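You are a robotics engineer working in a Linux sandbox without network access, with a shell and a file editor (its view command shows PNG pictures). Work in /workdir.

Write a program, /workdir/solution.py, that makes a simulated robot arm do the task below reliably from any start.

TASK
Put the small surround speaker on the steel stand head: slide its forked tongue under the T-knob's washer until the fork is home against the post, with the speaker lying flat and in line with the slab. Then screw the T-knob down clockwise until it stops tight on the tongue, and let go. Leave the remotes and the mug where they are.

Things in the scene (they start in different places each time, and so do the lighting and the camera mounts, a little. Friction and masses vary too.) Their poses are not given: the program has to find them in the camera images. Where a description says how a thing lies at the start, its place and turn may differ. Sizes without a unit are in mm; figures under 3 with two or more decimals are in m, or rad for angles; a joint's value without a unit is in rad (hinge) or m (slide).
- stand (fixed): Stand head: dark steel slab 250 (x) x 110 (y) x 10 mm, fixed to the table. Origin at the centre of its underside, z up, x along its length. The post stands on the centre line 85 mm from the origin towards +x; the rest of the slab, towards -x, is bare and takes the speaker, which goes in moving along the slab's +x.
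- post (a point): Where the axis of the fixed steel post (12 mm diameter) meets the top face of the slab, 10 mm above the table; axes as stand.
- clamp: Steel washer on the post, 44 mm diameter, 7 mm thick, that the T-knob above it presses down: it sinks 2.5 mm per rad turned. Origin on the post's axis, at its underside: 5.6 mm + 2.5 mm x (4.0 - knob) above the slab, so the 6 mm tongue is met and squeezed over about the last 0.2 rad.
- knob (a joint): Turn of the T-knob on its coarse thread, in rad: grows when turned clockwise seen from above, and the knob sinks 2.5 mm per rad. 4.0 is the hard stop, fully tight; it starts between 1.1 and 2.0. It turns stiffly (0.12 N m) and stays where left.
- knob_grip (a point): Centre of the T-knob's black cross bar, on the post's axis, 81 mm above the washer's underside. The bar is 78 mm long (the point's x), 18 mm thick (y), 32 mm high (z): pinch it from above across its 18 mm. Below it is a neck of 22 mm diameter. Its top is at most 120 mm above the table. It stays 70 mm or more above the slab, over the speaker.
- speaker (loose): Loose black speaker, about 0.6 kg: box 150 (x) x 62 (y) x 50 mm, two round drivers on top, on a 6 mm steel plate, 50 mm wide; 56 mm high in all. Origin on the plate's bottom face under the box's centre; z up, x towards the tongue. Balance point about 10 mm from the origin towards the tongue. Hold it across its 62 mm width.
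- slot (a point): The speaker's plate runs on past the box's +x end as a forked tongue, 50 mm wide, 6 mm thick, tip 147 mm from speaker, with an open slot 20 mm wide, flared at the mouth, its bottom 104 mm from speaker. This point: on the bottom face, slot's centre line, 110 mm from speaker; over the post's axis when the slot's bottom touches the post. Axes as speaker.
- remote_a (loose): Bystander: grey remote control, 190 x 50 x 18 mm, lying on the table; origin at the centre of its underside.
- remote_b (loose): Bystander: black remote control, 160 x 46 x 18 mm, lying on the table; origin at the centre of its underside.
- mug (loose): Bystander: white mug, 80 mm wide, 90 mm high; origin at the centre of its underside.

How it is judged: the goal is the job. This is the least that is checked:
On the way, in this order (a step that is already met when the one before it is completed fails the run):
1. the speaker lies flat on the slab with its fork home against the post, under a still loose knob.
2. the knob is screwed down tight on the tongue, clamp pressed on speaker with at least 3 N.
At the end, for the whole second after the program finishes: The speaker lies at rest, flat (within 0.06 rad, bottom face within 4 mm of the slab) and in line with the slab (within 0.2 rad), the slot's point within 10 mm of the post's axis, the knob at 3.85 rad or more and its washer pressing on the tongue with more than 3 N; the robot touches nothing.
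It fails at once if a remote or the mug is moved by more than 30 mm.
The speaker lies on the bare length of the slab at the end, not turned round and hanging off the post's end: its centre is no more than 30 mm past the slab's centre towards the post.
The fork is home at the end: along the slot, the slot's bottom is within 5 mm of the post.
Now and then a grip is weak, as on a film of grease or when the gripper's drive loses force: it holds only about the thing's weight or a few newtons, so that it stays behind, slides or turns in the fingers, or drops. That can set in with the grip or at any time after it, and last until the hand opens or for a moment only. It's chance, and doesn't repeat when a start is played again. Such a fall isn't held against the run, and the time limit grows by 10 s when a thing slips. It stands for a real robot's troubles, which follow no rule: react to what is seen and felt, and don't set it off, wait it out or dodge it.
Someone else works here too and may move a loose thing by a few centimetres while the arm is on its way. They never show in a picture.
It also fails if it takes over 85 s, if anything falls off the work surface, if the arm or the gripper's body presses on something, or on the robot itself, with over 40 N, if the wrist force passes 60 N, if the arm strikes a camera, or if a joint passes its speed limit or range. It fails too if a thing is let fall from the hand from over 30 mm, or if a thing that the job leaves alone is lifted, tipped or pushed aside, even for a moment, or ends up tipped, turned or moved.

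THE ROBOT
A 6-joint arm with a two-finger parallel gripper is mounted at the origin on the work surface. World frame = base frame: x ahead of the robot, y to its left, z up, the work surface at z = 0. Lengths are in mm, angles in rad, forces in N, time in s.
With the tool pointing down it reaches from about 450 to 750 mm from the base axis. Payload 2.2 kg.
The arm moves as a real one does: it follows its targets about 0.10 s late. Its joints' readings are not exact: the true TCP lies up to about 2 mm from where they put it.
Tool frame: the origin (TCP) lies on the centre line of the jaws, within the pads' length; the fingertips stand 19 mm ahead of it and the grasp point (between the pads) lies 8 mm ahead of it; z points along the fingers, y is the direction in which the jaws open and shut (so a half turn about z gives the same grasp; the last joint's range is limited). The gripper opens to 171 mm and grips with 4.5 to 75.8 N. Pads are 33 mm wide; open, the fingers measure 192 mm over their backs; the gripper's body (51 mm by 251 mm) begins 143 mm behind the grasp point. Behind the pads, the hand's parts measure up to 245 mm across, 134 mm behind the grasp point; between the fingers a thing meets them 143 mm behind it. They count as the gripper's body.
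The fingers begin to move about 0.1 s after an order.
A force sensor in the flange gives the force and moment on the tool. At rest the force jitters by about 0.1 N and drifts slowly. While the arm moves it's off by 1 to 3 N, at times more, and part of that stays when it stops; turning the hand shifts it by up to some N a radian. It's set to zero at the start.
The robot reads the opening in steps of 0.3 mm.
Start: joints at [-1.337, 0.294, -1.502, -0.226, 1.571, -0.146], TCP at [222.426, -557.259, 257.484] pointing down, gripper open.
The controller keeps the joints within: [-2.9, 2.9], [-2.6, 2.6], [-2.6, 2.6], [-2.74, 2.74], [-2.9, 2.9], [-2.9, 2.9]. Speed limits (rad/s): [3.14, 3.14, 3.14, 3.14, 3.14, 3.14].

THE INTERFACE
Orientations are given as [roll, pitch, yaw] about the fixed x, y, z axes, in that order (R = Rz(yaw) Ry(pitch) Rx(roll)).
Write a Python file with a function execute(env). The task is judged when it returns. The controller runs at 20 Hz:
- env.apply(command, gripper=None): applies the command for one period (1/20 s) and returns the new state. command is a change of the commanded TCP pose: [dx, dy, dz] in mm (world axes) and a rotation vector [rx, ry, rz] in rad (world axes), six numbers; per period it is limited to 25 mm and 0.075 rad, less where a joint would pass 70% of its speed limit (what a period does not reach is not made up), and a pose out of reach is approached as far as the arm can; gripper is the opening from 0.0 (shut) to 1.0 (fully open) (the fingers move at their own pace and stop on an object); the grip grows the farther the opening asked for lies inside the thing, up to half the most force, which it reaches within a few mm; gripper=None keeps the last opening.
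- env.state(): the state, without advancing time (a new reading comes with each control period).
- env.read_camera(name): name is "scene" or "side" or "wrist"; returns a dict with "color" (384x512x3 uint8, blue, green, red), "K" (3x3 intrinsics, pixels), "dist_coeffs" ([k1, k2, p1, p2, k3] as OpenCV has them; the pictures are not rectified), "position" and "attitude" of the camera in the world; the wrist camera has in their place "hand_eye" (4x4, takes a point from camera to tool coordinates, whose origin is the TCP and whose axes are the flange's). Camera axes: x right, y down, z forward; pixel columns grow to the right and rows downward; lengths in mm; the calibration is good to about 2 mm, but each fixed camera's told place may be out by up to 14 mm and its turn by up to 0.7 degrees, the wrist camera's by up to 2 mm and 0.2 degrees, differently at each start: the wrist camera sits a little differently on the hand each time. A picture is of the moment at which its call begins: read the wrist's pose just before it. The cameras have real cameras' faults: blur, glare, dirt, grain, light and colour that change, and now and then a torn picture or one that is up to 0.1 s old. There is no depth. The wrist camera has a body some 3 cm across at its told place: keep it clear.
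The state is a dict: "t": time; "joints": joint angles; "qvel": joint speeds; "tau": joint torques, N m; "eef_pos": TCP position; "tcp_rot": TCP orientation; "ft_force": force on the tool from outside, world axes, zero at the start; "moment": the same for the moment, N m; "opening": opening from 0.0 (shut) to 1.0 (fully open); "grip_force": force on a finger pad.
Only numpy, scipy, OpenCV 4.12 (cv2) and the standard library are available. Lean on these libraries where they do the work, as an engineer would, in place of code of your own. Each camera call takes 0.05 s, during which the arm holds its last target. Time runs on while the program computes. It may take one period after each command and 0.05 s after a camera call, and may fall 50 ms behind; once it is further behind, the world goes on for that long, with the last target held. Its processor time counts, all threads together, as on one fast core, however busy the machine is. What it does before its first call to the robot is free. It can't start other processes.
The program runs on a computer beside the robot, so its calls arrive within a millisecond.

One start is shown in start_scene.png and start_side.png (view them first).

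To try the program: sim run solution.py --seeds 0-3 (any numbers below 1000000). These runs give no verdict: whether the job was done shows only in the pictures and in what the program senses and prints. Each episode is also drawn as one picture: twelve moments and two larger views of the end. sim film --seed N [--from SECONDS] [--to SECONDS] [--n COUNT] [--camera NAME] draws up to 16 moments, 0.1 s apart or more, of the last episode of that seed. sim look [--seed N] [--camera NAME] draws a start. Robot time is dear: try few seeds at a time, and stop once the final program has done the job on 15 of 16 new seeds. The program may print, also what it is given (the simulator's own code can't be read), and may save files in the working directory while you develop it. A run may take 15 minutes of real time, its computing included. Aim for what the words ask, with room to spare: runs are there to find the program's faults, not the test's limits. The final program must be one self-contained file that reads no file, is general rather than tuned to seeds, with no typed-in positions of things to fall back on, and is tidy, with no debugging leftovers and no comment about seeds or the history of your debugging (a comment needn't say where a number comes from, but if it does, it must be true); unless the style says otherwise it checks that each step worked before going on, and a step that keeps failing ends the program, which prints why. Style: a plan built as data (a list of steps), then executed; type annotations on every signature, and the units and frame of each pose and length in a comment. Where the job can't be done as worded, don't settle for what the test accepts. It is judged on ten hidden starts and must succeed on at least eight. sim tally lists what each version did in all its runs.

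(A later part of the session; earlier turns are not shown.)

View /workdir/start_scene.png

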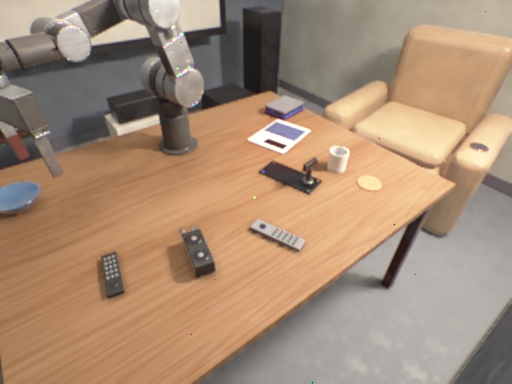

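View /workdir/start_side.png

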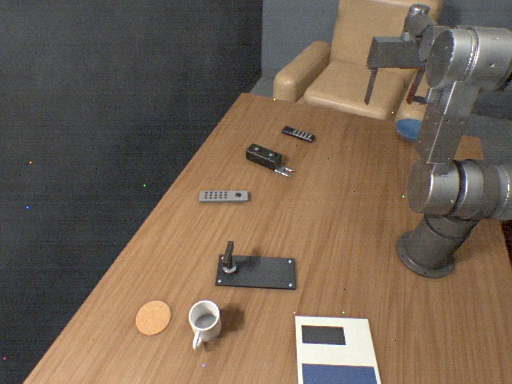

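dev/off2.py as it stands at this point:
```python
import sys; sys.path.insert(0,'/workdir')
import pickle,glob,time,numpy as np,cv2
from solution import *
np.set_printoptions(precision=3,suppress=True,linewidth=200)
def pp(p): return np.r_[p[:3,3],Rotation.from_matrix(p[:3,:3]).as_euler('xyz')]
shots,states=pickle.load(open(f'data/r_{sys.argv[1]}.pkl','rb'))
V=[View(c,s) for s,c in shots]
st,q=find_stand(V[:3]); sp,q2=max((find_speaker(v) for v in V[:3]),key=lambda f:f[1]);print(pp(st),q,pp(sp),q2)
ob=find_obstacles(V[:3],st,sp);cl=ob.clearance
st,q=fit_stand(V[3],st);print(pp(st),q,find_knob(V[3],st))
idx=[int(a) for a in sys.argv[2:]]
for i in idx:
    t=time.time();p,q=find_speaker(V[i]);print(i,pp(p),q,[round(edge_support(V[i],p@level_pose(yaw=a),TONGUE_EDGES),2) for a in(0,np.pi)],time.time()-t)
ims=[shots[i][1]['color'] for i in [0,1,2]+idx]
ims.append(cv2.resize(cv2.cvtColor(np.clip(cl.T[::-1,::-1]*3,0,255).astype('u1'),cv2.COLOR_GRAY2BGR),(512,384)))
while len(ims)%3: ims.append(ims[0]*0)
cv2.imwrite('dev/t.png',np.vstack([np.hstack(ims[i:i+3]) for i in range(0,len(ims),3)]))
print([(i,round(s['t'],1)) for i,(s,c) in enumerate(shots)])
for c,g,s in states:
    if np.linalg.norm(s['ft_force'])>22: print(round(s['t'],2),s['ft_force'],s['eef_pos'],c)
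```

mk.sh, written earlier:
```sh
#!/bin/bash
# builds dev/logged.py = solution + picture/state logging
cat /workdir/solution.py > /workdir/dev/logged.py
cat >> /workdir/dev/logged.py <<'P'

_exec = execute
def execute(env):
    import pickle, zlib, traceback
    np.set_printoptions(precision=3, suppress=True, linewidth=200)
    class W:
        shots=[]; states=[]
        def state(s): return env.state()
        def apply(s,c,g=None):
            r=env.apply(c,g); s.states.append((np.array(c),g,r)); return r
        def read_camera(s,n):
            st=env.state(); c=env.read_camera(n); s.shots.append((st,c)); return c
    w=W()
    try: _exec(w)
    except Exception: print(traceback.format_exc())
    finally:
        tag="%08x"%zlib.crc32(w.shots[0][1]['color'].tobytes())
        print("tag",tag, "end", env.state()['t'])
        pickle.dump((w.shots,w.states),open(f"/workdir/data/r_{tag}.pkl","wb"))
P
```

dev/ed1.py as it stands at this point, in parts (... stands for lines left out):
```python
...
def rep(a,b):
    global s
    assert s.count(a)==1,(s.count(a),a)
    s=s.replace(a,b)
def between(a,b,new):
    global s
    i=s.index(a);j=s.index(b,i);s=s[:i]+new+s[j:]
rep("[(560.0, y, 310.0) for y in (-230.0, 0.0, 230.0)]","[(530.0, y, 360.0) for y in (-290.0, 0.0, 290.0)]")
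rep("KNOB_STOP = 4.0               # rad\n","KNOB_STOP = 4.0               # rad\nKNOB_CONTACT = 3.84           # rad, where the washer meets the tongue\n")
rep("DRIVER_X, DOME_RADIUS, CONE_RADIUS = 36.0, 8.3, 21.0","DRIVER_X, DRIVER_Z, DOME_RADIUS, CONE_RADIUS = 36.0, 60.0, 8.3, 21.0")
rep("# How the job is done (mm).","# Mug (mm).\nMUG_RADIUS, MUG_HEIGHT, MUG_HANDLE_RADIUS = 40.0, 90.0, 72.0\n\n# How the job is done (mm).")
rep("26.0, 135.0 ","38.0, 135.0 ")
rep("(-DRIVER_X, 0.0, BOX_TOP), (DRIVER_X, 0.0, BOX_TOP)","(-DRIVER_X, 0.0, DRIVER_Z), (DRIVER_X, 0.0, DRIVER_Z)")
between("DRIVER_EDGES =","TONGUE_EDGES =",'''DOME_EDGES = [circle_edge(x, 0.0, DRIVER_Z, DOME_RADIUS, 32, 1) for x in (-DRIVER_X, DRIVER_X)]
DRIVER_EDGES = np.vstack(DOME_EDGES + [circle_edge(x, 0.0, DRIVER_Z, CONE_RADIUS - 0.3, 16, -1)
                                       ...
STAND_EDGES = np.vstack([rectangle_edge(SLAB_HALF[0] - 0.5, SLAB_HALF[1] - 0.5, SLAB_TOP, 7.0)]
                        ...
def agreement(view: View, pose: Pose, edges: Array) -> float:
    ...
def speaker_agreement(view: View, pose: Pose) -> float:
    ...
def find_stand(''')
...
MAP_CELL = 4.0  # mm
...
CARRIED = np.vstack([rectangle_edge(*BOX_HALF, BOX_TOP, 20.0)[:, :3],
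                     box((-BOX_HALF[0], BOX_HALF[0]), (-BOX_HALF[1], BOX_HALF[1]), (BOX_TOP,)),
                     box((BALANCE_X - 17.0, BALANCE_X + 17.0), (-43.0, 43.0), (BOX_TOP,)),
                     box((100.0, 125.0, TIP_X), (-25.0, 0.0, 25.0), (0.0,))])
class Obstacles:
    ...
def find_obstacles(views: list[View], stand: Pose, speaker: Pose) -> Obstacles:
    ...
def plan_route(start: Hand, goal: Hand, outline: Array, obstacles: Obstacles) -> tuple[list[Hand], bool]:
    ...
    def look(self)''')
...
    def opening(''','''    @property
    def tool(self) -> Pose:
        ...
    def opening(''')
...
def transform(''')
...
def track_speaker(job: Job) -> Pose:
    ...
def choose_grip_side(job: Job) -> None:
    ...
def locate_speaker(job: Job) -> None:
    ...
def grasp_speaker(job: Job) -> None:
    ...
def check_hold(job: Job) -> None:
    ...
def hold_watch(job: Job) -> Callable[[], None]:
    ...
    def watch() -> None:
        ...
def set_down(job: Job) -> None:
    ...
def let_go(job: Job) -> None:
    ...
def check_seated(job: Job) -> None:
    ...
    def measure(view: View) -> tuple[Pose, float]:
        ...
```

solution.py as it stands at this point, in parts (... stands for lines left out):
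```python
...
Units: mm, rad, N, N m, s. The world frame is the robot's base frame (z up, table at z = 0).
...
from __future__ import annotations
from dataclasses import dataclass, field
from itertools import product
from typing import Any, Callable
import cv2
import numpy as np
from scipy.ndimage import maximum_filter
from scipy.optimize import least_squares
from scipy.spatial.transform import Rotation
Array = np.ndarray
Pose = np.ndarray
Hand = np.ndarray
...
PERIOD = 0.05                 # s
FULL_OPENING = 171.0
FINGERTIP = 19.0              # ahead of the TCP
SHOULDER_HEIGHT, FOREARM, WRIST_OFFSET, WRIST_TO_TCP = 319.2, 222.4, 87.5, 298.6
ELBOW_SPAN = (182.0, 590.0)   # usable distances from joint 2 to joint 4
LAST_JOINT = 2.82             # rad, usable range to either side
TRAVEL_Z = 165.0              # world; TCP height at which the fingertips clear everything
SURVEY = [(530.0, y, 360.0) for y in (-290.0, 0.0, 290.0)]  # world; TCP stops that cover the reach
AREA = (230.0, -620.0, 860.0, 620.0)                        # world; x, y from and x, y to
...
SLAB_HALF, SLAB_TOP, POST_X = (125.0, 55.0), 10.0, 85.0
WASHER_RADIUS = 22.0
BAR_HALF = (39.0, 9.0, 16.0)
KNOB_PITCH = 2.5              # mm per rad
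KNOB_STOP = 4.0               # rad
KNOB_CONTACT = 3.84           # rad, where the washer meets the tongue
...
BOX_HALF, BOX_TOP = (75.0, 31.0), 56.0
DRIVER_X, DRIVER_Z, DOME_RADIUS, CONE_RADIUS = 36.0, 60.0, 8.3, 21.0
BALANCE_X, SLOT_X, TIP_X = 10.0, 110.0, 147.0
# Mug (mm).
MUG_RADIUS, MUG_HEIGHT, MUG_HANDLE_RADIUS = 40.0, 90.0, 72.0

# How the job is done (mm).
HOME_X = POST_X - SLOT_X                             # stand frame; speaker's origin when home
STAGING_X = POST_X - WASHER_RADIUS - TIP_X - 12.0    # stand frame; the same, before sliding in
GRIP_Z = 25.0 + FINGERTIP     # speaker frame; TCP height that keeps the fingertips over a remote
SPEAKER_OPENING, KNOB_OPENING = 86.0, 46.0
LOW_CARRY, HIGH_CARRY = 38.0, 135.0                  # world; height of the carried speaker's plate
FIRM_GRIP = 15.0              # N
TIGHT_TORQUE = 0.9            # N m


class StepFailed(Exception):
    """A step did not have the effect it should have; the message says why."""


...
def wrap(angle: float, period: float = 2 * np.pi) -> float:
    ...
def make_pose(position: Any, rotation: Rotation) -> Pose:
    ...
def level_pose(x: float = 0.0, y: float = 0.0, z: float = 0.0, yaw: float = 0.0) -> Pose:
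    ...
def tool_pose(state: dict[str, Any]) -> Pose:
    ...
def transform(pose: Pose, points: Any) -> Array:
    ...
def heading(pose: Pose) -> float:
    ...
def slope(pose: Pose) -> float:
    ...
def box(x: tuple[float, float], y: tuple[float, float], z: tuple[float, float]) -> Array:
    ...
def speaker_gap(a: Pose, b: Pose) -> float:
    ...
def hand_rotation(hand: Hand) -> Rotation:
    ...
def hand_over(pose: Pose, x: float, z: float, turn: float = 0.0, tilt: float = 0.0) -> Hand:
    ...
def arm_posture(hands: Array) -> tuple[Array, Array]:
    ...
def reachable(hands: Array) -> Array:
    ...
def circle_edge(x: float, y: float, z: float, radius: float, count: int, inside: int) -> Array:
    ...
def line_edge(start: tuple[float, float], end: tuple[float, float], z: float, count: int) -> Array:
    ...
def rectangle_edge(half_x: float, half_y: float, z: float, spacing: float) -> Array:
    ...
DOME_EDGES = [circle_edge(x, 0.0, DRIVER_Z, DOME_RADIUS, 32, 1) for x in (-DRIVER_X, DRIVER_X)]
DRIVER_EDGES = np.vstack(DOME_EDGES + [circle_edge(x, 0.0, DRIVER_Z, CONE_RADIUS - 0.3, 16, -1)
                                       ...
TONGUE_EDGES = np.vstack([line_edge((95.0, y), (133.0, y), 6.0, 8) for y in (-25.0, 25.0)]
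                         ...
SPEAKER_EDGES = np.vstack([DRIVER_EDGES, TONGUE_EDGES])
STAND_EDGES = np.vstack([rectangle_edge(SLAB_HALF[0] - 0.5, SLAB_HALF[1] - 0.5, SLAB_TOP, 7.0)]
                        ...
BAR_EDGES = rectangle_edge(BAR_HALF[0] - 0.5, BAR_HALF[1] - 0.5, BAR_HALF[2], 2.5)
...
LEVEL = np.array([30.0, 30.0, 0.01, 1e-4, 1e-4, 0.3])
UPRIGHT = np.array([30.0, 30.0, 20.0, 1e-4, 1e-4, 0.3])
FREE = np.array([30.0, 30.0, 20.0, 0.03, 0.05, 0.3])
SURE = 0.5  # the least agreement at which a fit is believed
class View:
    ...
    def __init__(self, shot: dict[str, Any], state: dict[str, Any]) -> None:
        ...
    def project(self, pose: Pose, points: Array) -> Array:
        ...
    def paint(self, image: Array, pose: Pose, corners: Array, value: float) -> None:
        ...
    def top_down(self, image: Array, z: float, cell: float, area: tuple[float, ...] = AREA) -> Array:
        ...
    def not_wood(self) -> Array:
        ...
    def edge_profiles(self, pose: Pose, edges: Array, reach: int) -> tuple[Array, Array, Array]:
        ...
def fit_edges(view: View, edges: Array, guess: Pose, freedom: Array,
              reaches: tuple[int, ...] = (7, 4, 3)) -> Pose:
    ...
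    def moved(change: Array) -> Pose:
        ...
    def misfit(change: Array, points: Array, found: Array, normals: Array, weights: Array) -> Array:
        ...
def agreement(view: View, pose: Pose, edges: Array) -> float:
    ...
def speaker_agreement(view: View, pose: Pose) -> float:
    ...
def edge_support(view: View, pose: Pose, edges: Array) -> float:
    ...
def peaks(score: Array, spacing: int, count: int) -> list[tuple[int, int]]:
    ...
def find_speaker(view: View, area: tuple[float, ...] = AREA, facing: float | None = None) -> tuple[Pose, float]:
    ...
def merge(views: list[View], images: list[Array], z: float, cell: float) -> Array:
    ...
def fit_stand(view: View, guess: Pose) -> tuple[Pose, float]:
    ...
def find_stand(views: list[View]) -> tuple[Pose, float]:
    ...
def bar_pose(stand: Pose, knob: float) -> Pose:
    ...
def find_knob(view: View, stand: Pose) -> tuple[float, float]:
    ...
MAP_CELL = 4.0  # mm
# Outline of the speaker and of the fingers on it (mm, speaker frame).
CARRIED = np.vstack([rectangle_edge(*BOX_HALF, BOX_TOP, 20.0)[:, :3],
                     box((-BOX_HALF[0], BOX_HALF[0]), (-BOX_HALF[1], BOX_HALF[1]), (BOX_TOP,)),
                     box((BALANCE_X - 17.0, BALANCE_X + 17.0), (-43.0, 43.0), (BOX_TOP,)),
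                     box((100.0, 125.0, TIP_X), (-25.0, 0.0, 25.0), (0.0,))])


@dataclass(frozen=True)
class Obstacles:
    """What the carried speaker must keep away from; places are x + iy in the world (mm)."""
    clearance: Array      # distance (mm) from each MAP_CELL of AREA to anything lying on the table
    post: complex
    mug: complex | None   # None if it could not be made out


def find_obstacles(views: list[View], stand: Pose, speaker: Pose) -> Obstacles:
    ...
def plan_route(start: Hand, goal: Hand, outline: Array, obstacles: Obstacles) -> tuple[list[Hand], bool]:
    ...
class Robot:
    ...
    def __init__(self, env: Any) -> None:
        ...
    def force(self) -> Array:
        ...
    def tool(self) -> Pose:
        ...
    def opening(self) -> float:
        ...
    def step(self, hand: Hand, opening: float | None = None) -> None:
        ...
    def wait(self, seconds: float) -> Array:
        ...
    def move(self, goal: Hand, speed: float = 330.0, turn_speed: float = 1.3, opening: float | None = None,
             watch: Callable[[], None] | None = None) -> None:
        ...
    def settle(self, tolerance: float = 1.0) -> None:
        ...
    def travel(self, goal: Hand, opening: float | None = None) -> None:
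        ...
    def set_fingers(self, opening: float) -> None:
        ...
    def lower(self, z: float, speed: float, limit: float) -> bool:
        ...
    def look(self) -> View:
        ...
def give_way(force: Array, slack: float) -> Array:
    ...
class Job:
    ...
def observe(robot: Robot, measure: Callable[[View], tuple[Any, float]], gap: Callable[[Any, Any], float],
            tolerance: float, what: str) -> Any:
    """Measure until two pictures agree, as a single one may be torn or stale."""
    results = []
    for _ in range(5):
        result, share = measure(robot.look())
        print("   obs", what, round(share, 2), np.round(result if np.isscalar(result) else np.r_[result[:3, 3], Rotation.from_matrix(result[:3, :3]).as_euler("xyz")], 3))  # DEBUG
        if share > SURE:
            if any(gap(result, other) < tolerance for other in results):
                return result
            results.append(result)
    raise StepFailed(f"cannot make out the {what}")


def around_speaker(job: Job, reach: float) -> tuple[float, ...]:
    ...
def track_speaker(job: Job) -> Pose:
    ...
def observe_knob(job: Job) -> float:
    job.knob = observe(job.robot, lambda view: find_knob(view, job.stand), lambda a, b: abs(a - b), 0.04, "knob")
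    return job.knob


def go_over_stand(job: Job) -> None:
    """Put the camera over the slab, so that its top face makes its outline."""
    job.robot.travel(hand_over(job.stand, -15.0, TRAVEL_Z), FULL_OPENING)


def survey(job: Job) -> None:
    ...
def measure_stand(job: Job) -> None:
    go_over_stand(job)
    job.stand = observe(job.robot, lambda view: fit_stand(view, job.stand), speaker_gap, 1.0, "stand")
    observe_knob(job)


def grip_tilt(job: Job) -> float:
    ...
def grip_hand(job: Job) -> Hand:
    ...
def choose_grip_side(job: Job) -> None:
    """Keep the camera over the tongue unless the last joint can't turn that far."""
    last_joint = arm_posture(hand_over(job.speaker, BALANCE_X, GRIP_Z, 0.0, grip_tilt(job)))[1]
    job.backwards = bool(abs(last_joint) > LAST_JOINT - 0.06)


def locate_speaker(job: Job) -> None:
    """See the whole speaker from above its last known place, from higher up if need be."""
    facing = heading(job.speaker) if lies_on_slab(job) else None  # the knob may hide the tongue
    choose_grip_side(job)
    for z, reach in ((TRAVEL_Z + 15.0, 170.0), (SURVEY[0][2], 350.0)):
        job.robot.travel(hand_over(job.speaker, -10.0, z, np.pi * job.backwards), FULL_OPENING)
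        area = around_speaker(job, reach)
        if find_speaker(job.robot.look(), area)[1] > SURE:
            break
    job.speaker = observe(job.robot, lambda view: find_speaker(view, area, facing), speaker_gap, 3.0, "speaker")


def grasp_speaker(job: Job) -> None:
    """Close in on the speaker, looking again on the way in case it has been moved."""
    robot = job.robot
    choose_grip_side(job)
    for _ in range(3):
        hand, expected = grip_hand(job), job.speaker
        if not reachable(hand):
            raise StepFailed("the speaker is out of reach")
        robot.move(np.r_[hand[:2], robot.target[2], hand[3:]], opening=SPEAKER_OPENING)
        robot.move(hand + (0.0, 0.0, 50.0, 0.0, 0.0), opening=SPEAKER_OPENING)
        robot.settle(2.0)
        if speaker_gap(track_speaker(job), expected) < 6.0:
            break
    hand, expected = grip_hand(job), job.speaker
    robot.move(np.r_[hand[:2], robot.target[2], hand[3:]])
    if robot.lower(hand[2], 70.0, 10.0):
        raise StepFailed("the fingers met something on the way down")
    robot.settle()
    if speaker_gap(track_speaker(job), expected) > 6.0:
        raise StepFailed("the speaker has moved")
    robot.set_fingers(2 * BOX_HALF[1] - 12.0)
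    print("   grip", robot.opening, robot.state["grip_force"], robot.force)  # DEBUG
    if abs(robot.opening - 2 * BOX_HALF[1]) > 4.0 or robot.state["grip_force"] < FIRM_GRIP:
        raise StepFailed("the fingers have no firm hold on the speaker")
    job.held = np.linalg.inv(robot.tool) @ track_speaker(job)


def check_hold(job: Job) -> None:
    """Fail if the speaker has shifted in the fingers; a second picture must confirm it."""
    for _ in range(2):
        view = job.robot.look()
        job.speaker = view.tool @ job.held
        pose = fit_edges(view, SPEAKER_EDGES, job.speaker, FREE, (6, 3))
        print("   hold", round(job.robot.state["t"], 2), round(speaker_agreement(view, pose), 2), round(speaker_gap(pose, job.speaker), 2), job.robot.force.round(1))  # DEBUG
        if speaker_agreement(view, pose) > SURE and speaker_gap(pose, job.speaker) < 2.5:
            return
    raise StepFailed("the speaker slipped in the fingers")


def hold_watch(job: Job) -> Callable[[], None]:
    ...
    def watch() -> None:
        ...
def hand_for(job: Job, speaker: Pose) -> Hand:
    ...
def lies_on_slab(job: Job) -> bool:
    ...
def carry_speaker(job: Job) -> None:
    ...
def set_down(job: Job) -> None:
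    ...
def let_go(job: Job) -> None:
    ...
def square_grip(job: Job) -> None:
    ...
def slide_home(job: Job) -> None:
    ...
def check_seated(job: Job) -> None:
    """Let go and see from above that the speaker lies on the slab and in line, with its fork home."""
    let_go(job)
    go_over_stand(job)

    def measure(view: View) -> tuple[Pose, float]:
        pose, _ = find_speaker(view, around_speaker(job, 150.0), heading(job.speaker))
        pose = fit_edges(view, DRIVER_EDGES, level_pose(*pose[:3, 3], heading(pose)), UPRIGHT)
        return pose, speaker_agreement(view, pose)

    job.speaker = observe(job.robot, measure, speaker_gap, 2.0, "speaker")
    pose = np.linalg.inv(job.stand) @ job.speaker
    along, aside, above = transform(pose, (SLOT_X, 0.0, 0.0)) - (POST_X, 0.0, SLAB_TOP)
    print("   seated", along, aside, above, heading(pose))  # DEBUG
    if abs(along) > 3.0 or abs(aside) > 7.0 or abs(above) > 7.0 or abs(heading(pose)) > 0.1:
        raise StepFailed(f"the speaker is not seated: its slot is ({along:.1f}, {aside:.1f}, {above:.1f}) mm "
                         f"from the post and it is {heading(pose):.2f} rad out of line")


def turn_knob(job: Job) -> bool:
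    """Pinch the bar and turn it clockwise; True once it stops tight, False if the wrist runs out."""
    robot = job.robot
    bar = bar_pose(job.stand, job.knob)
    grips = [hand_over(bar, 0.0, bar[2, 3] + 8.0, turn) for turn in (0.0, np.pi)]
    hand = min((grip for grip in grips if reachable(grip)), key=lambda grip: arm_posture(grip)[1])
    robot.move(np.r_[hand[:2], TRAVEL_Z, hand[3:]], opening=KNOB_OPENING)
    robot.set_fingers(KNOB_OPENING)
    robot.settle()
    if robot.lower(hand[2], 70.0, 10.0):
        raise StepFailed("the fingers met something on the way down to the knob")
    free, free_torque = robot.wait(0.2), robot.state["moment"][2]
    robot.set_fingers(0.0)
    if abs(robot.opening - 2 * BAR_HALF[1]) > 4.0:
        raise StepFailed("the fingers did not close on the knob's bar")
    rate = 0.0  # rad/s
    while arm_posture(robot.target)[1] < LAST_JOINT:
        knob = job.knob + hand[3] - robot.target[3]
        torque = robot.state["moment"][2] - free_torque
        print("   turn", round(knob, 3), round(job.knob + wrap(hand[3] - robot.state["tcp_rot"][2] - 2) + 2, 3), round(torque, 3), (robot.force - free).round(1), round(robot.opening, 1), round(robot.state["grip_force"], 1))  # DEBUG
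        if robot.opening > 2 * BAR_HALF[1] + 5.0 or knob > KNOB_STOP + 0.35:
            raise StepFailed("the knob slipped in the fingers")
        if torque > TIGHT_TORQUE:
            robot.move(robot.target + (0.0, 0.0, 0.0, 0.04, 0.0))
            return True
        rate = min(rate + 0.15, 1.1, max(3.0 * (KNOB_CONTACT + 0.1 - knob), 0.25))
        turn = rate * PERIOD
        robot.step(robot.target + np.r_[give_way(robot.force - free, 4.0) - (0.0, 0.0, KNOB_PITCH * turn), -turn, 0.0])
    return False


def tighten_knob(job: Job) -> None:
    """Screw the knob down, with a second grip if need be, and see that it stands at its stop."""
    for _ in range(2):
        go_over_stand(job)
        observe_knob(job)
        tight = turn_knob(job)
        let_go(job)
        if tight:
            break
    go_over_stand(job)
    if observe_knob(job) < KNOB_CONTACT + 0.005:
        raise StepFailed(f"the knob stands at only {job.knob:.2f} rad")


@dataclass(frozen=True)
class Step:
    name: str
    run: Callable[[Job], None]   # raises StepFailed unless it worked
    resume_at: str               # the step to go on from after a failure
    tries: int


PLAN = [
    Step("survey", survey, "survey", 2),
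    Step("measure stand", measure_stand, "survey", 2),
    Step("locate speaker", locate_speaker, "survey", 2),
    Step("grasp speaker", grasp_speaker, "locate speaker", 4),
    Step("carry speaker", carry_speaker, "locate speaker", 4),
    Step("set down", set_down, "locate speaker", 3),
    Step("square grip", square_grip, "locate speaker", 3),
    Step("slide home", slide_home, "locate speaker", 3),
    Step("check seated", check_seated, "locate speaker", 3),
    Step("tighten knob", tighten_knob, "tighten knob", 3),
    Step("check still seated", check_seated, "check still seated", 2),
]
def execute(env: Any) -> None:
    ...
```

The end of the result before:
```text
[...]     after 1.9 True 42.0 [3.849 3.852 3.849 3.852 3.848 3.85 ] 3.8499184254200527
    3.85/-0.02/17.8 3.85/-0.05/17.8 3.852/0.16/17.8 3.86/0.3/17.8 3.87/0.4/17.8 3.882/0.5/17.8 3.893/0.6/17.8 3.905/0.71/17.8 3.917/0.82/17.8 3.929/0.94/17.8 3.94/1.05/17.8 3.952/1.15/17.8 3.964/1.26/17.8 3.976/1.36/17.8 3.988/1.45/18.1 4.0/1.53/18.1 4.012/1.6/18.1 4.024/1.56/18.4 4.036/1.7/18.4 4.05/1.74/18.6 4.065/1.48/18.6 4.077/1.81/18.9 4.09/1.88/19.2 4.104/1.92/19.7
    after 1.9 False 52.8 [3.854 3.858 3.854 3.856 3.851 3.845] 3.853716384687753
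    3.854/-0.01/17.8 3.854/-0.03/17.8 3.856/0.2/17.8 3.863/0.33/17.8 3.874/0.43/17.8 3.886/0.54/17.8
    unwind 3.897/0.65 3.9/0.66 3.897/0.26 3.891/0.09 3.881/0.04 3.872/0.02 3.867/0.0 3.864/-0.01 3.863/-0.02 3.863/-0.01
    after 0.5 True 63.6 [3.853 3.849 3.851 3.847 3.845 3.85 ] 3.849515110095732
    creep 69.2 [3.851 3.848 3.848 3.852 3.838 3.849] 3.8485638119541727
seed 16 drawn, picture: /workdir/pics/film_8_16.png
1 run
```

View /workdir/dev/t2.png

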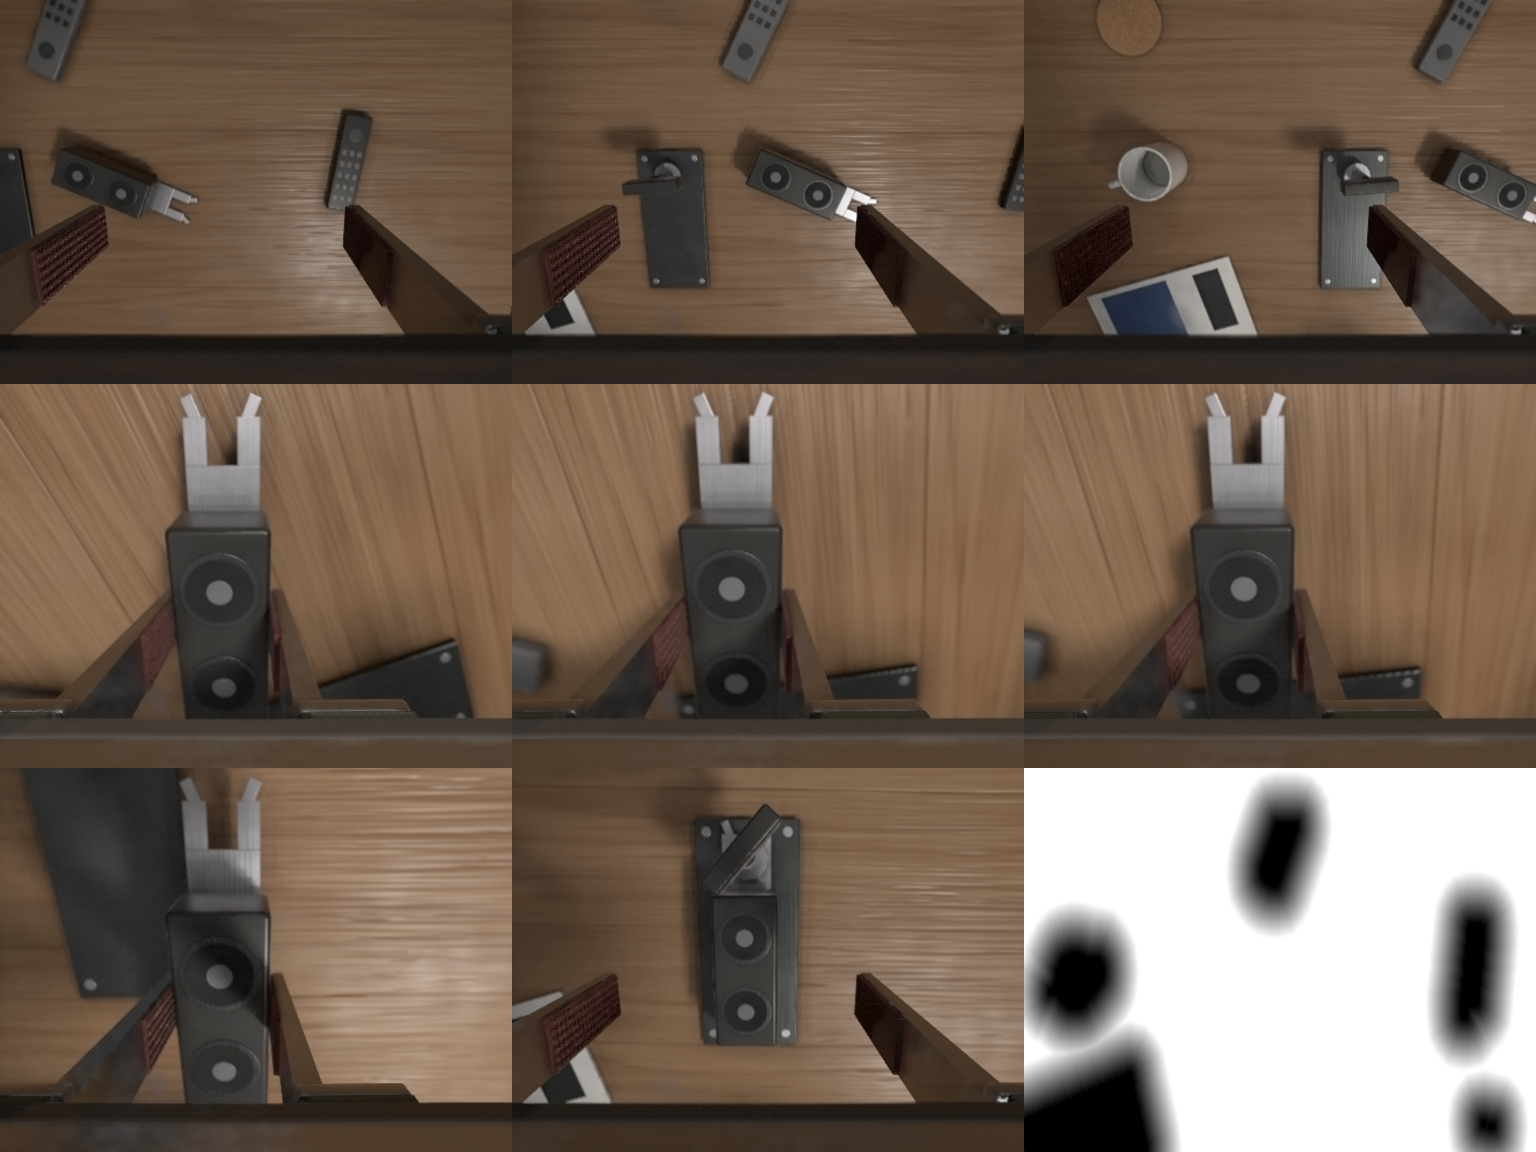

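```bash
cd /workdir; cp solution.py dev/exp.py; cat >> dev/exp.py <<'E'

def execute(env):
    import builtins,pickle
    global print
    P=builtins.print; print=lambda *a:None
    np.set_printoptions(precision=3,suppress=True)
    job=Job(Robot(env)); robot=job.robot; S=[]
    for st in PLAN[:9]: st.run(job)
    def meas(tag):
        go_over_stand(job); k=[find_knob(robot.look(),job.stand)[0] for _ in range(6)]; job.knob=float(np.median(k)); P(tag,round(robot.state['t'],1),np.round(k,3),job.knob)
    meas('start')
    bar = bar_pose(job.stand, job.knob)
    grips = [hand_over(bar, 0.0, bar[2, 3] + 8.0, turn) for turn in (0.0, np.pi)]
    hand = min((grip for grip in grips if reachable(grip)), key=lambda grip: arm_posture(grip)[1]); k0=job.knob
    ang=lambda: k0 + wrap(hand[3] - robot.state["tcp_rot"][2] - 2) + 2
    def near(tag,n=3):
        for _ in range(n): S.append((tag,ang(),env.state(),env.read_camera('wrist')))
        P(tag,round(ang(),4),round(robot.state['moment'][2],3),round(robot.opening,1))
    robot.move(np.r_[hand[:2], TRAVEL_Z, hand[3:]], opening=KNOB_OPENING); robot.set_fingers(KNOB_OPENING); robot.settle(); robot.lower(hand[2],70,10)
    free = robot.wait(0.2)
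    def turn(T,kmax):
        m0=robot.state["moment"][2]; robot.set_fingers(0.0); rate=0
        while True:
            knob = k0 + hand[3] - robot.target[3]; tq=robot.state["moment"][2]-m0
            if tq>T or knob>kmax: break
            rate = min(rate + 0.15, 1.1, max(3.0 * (KNOB_CONTACT + 0.1 - knob), 0.25)); t = rate * PERIOD
            robot.step(robot.target + np.r_[give_way(robot.force - free, 4.0) - (0.0, 0.0, KNOB_PITCH * t), -t, 0.0])
        robot.wait(.3)
    def to(k): robot.move(np.r_[robot.target[:3],hand[3]+k0-k,0])
    turn(9,3.8); near('held loose'); robot.set_fingers(46); near('free loose')
    p=robot.target.copy(); meas('loose'); robot.move(np.r_[p[:2],TRAVEL_Z,p[3:]],opening=46); robot.set_fingers(46); robot.settle(); robot.lower(p[2],70,10); robot.wait(.2)
    turn(1.3,4.1); near('held 1.3'); robot.set_fingers(46); near('fast release'); robot.wait(1.5); near('later')
    to(3.87); turn(1.3,4.1)
    for o in np.arange(18,27,.25): robot.step(robot.target,o)
    robot.set_fingers(46); near('slow open')
    to(3.87); turn(1.3,4.1); 
    while ang()>3.90: robot.step(robot.target+(0,0,0,.005,0))
    near('unwound'); robot.set_fingers(46); near('unwound open')
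    to(3.87); turn(0.5,4.1); near('held .5'); robot.set_fingers(46); near('release .5'); robot.wait(3); near('later')
    meas('end')
    pickle.dump((job.stand,S),open('/workdir/data/knob.pkl','wb'))
E
sim run dev/exp.py --seeds 17
cat > dev/k.py <<'E'
import sys; sys.path.insert(0,'/workdir')
import pickle
from solution import *
st,S=pickle.load(open('data/knob.pkl','rb'));ims=[]
for i,(tag,a,s,c) in enumerate(S):
    v=View(c,s);k,q=find_knob(v,st);print(tag,round(a,4),round(k,4),round(q,2))
    if i%6==0: ims.append(c['color'])
cv2.imwrite('dev/t.png',np.hstack(ims[:3]))
E
python3 dev/k.py
```

View /workdir/dev/t.png

```text
seed 17: ran (67.3 s, 0.3 s of it while the program computed)
  peaks (forces smoothed over 0.04 s; joint_speed as a share of its limit): {'wrist_N': 28.46, 'joint_speed': 0.44}
  printed:
    start 32.6 [1.111 1.112 1.111 1.112 1.111 1.11 ] 1.110844865185706
    held loose 3.8026 0.103 17.8
    free loose 3.804 -0.019 45.9
    loose 43.4 [3.8   3.801 3.801 3.803 3.801 3.802] 3.801093888865214
    held 1.3 4.0061 1.571 18.1
    fast release 4.0165 0.004 45.9
    later 4.0165 -0.006 45.9
    slow open 4.0127 -0.03 45.9
    unwound 3.8985 0.105 17.8
    unwound open 3.8861 -0.009 45.9
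    held .5 3.914 0.803 17.8
    release .5 3.9212 -0.002 45.9
    later 3.9212 -0.014 45.9
    end 66.0 [3.86  3.86  3.859 3.86  3.861 3.86 ] 3.8598276365571733
seed 17 drawn, picture: /workdir/pics/film_9_17.png
1 run
held loose 3.8026 3.8084 0.44
held loose 3.8026 3.8084 0.44
held loose 3.8026 3.8084 0.44
free loose 3.804 3.8085 0.58
free loose 3.804 3.8053 0.58
free loose 3.804 3.8017 0.58
held 1.3 4.0061 3.9584 0.28
held 1.3 4.0061 3.9584 0.22
held 1.3 4.0061 3.9584 0.22
fast release 4.0165 3.8719 0.67
fast release 4.0165 3.8716 0.68
fast release 4.0165 3.8716 0.68
later 4.0165 3.8698 0.67
later 4.0165 3.8697 0.67
later 4.0165 3.8696 0.67
slow open 4.0127 3.8708 0.66
slow open 4.0127 3.871 0.65
slow open 4.0127 3.8713 0.68
unwound 3.8985 3.8984 0.28
unwound 3.8985 3.8684 0.33
unwound 3.8985 3.8684 0.33
unwound open 3.8861 3.8711 0.65
unwound open 3.8861 3.8716 0.64
unwound open 3.8861 3.8722 0.62
held .5 3.914 3.8984 0.36
held .5 3.914 3.8984 0.36
held .5 3.914 3.8984 0.39
release .5 3.9212 3.8715 0.64
release .5 3.9212 3.8718 0.65
release .5 3.9212 3.8711 0.64
later 3.9212 3.868 0.64
later 3.9212 3.8678 0.64
later 3.9212 3.8679 0.64
```

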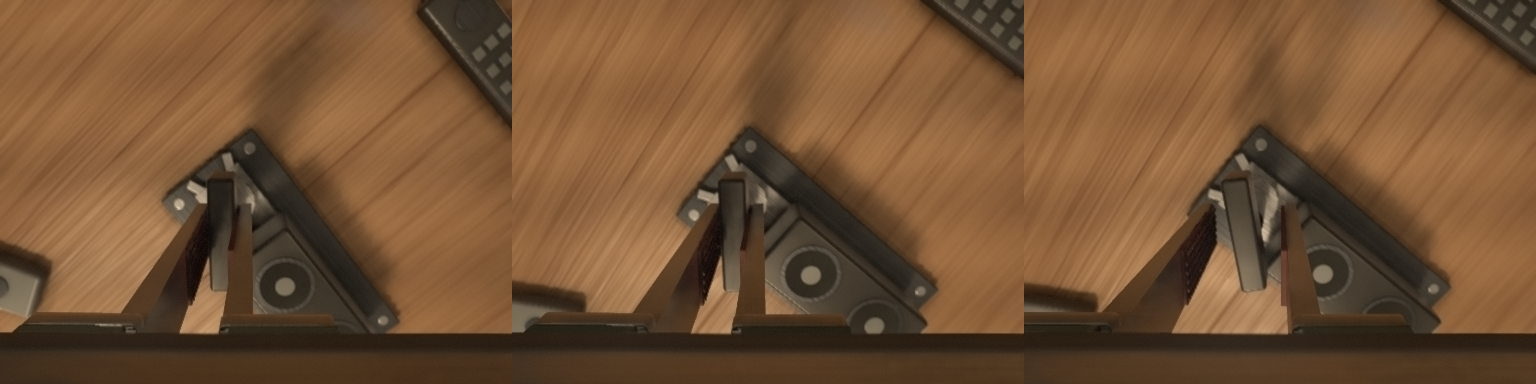

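```bash
cd /workdir; cat > dev/ed2.py <<'E'
exec(open('dev/ed1.py').read().split('rep("[(560')[0])
rep("SPEAKER_OPENING, KNOB_OPENING = 86.0, 46.0","LOOK_OPENING, SPEAKER_OPENING, KNOB_OPENING = 125.0, 86.0, 46.0")
rep("TIGHT_TORQUE = 0.9 ","TIGHT_TORQUE = 1.1 ")
rep("hand_over(job.stand, -15.0, TRAVEL_Z), FULL_OPENING)","hand_over(job.stand, -15.0, TRAVEL_Z), LOOK_OPENING)")
rep("np.pi * job.backwards), FULL_OPENING)","np.pi * job.backwards), LOOK_OPENING)")
rep('''"stand")
    observe_knob(job)
''','''"stand")
''')
rep("tolerance: float, what: str) -> Any:","tolerance: float, what: str, sure: float = SURE) -> Any:")
rep("        if share > SURE:\n            if any","        if share > sure:\n            if any")
rep('''    job.knob = observe(job.robot, lambda view: find_knob(view, job.stand), lambda a, b: abs(a - b), 0.04, "knob")''',
'''    """Update the knob's turn; the black bar shows only faintly against the dark slab."""
    job.knob = observe(job.robot, lambda view: find_knob(view, job.stand), lambda a, b: abs(a - b), 0.06, "knob", 0.3)''')
rep('''        robot.move(hand + (0.0, 0.0, 50.0, 0.0, 0.0), opening=SPEAKER_OPENING)''','''        robot.set_fingers(SPEAKER_OPENING)
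        robot.move(hand + (0.0, 0.0, 50.0, 0.0, 0.0))''')
rep("speaker_gap(pose, job.speaker) < 2.5","speaker_gap(pose, job.speaker) < 3.0")
rep('''            robot.move(robot.target + (0.0, 0.0, 0.0, 0.04, 0.0))
            return True''','''            robot.move(robot.target + (0.0, 0.0, 0.0, 0.04, 0.0))  # take the strain off the wrist
            return True''')
between("def tighten_knob","@dataclass(frozen=True)\nclass Step",'''def tighten_knob(job: Job) -> None:
    """Screw the knob down, with a second grip if need be, and see that it stays down on the tongue."""
    for _ in range(2):
        go_over_stand(job)
        observe_knob(job)
        tight = turn_knob(job)
        job.robot.set_fingers(KNOB_OPENING)
        if tight:
            break
    if observe_knob(job) < KNOB_CONTACT + 0.005:
        raise StepFailed(f"the knob stands at only {job.knob:.2f} rad")


''')
rep('''    """Let go and see from above that the speaker lies on the slab and in line, with its fork home."""
    let_go(job)
''','''    """See from above that the speaker lies on the slab and in line, with its fork home."""
''')
rep('''    Step("check seated",''','''    Step("let go", let_go, "locate speaker", 1),
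    Step("check seated",''')
open('solution.py','w').write(s)
E
python3 dev/ed2.py; python3 dev/off2.py 66097129 | tail -8; dev/mk.sh
sed 's/abs(last_joint) > LAST_JOINT - 0.06/abs(last_joint) > LAST_JOINT - 0.3/' dev/logged.py > dev/back.py
sed 's/r=env.apply(c,g);/st=env.state(); s.n=getattr(s,"n",0)+(st["grip_force"]>20 or getattr(s,"n",0)>0); g=(0.45 if s.n==55 else 0.29 if s.n==59 else g); r=env.apply(c,g);/' dev/logged.py > dev/drop.py
sim run dev/back.py --seeds 17 > dev/log.txt;  sim run dev/drop.py --seeds 14 >> dev/log.txt; grep -v -E "^ +(turn|slide|hold) " dev/log.txt
```

```text
[549.521  61.928  -0.     -0.     -0.     -0.095] 0.7378048780487805 [ 620.588 -260.153    1.55    -0.002   -0.002    1.481] 1.0
   mug 0.5380828976631165 558.0 484.0
[549.519  62.484   0.      0.     -0.     -0.095] 0.823170731707317 (np.float64(1.8260404500816771), 0.375)
[(0, 2.6), (1, 4.3), (2, 6.0), (3, 8.0), (4, 8.1), (5, 8.1), (6, 8.2), (7, 8.2), (8, 8.3), (9, 10.5), (10, 10.5), (11, 10.6), (12, 12.2), (13, 12.3), (14, 13.9), (15, 14.0), (16, 14.5), (17, 14.5), (18, 15.0), (19, 15.1), (20, 15.4), (21, 15.9), (22, 16.4), (23, 16.9), (24, 17.4), (25, 17.9), (26, 18.4), (27, 18.9), (28, 19.4), (29, 19.9), (30, 20.4), (31, 20.9), (32, 21.4), (33, 22.4), (34, 29.6), (35, 29.6), (36, 30.0), (37, 30.0), (38, 39.4), (39, 39.4), (40, 39.8), (41, 39.9)]
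27.94 [-16.96    1.564  27.056] [534.434  62.946  55.068] [0.    0.    1.167 0.    0.    0.   ]
27.99 [-16.46    1.452  25.692] [534.491  62.898  55.106] [0. 0. 0. 0. 0. 0.]
28.04 [-11.713   1.745  19.632] [534.503  62.906  55.132] [0. 0. 0. 0. 0. 0.]
seed 17: ran (56.93 s, 0.42 s of it while the program computed)
  peaks (forces smoothed over 0.04 s; joint_speed as a share of its limit): {'wrist_N': 23.58, 'joint_speed': 0.44}
  printed:
    0.0 survey
       survey 0.9085365853658537 [ 539.163 -203.94    -0.   ] -0.08148754468797915 1.0 [478.191 245.558   0.457] 2.992546584276801
       mug 0.8106212615966797 454.0 444.0
    6.05 measure stand
       obs stand 0.93 [ 537.449 -203.098   -0.      -0.      -0.      -0.085]
       obs stand 0.9 [ 536.998 -203.188   -0.      -0.      -0.      -0.085]
    9.16 locate speaker
       obs speaker 1.0 [478.519 245.787   0.524  -0.008  -0.01    2.995]
       obs speaker 1.0 [478.455 245.786   0.309  -0.009  -0.01    2.995]
    11.66 grasp speaker
       obs speaker 1.0 [478.159 245.235   0.459  -0.001  -0.016   2.995]
       obs speaker 1.0 [478.083 245.616   0.198  -0.007  -0.017   2.995]
       obs speaker 1.0 [480.102 244.465   1.987   0.006   0.013   2.992]
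       obs speaker 1.0 [479.994 245.101   1.794  -0.004   0.01    2.993]
       grip 61.65357017850892 37.8746634721756 [-2.89  -1.999  2.314]
       obs speaker 1.0 [479.994 245.021   1.812   0.004   0.009   2.993]
       obs speaker 1.0 [480.105 245.82    1.767  -0.01    0.009   2.993]
    15.91 carry speaker
       room 14.119877009355136 14.119877009355136 True
       route [[468.19, 247.08, 80.69, -0.15, 0.0], [400.85, -93.83, 80.69, -3.23, 0.0], [400.85, -93.83, 80.69, -3.23, 0.0], [453.5, -194.73, 80.69, -3.23, 0.0]] True
    18.0 s, carry speaker: the speaker slipped in the fingers
    22.46 locate speaker
       obs speaker 1.0 [460.428 159.969   1.478  -0.001  -0.009   2.283]
       obs speaker 1.0 [460.424 159.942   1.598  -0.     -0.008   2.283]
    26.56 grasp speaker
       obs speaker 1.0 [460.105 159.824   2.229   0.003  -0.004   2.283]
       obs speaker 1.0 [460.067 159.871   2.022   0.001  -0.005   2.283]
       obs speaker 1.0 [460.167 159.551   2.023   0.002   0.      2.283]
       obs speaker 1.0 [460.081 159.648   1.991   0.001  -0.001   2.283]
       grip 61.65357017850892 37.89044737815857 [ 1.691 -4.386  1.691]
       obs speaker 1.0 [459.306 159.329   2.052   0.     -0.003   2.282]
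       obs speaker 1.0 [459.252 159.259   2.017   0.002  -0.002   2.282]
    30.46 carry speaker
       room 14.498021882233644 14.498021882233644 True
       route [[453.53, 167.44, 82.03, 2.28, 0.0], [392.21, -134.62, 82.03, -0.08, 0.0], [392.21, -134.62, 82.03, -0.08, 0.0], [450.9, -196.68, 82.03, -0.08, 0.0]] True
    35.91 set down
       down [-1.089 -1.592 -1.134] [ 451.462 -197.646   56.136] [ 450.896 -196.678   55.921   -0.084    0.   ]
    36.86 square grip
    36.86 slide home
    41.86 let go
    43.76 check seated
       obs speaker 1.0 [ 511.848 -202.014   11.085   -0.       0.      -0.085]
       obs speaker 1.0 [ 511.806 -202.014   11.021   -0.       0.      -0.085]
       seated -0.20032686290869606 -1.0064500383154307 1.021270376752435 -0.00032053255194343253
    44.26 tighten knob
       obs knob 0.75 1.113
       obs knob 0.71 1.113
       obs knob 0.64 3.87
       obs knob 0.64 3.87
    53.76 check still seated
       obs speaker 1.0 [ 511.722 -202.011   10.869   -0.       0.      -0.085]
       obs speaker 1.0 [ 511.822 -202.017   11.008   -0.       0.      -0.085]
       seated -0.18434672608957214 -0.972634420616035 1.0085055817421686 4.3659732920102875e-06
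    Done: the speaker is seated and the knob is tight at 3.87 rad.
    tag a3354743 end 55.5583
seed 17 drawn, picture: /workdir/pics/film_10_17.png
1 run
seed 14: ran (24.38 s, 0.38 s of it while the program computed)
  peaks (forces smoothed over 0.04 s; joint_speed as a share of its limit): {'wrist_N': 9.67, 'joint_speed': 0.44}
  printed:
    0.0 survey
       survey 0.8333333333333334 [443.44  178.199  -0.   ] 0.2131779399459271 1.0 [ 529.583 -290.199    0.031] 0.17458551791873364
       mug 0.3119485080242157 298.0 528.0
    6.05 measure stand
       obs stand 0.92 [443.727 177.268  -0.      0.     -0.      0.211]
       obs stand 0.92 [443.699 177.135  -0.      0.     -0.      0.212]
    8.22 locate speaker
       obs speaker 1.0 [ 529.583 -290.758    0.816    0.001   -0.006    0.174]
       obs speaker 1.0 [ 529.65  -290.739    1.003    0.002   -0.007    0.174]
    10.87 grasp speaker
       obs speaker 1.0 [ 529.925 -290.795    1.404    0.002   -0.006    0.174]
       obs speaker 1.0 [ 529.99  -290.82     1.685    0.003   -0.005    0.174]
       obs speaker 1.0 [ 529.925 -290.814    1.576    0.003   -0.003    0.174]
       obs speaker 1.0 [ 529.968 -290.803    1.587    0.004   -0.004    0.174]
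       grip 61.65357017850892 37.893564105033875 [ 0.826 -0.58  -0.558]
       obs speaker 1.0 [ 529.773 -290.403    0.664    0.006   -0.008    0.171]
       obs speaker 1.0 [ 529.834 -290.713    1.423    0.003   -0.004    0.174]
    15.12 carry speaker
       room 12.308514917751879 12.308514917751879 True
       route [[539.84, -289.09, 82.27, 0.17, 0.09], [389.66, -25.14, 82.27, 0.21, 0.09], [389.66, -25.14, 82.27, 0.21, 0.09], [359.49, 158.81, 82.27, 0.21, 0.09]] True
    18.3 s, carry speaker: the grip on the speaker gave way
    20.43 locate speaker
       obs speaker 1.0 [371.552  -1.017   0.501   0.003  -0.008   0.151]
       obs speaker 1.0 [371.493  -0.997   0.717   0.004  -0.007   0.151]
    21.23 grasp speaker
    21.2 s, grasp speaker: the speaker is out of reach
    21.23 locate speaker
       obs speaker 1.0 [371.476  -0.955   0.871   0.002  -0.008   0.151]
       obs speaker 1.0 [371.443  -0.97    0.669   0.001  -0.009   0.151]
    22.03 grasp speaker
    22.0 s, grasp speaker: the speaker is out of reach
    22.03 locate speaker
       obs speaker 1.0 [371.361  -1.032   0.619   0.     -0.007   0.151]
       obs speaker 1.0 [371.362  -1.067   0.488  -0.     -0.007   0.152]
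    22.53 grasp speaker
    22.5 s, grasp speaker: the speaker is out of reach
    22.53 locate speaker
       obs speaker 1.0 [371.475  -0.956   0.784   0.001  -0.008   0.151]
       obs speaker 1.0 [371.429  -0.983   0.373   0.001  -0.009   0.152]
    23.03 grasp speaker
    23.0 s, grasp speaker: the speaker is out of reach
    Giving up: 'grasp speaker' failed 4 times.
    tag 27094a59 end 23.0333
seed 14 drawn, picture: /workdir/pics/film_11_14.png
1 run
```

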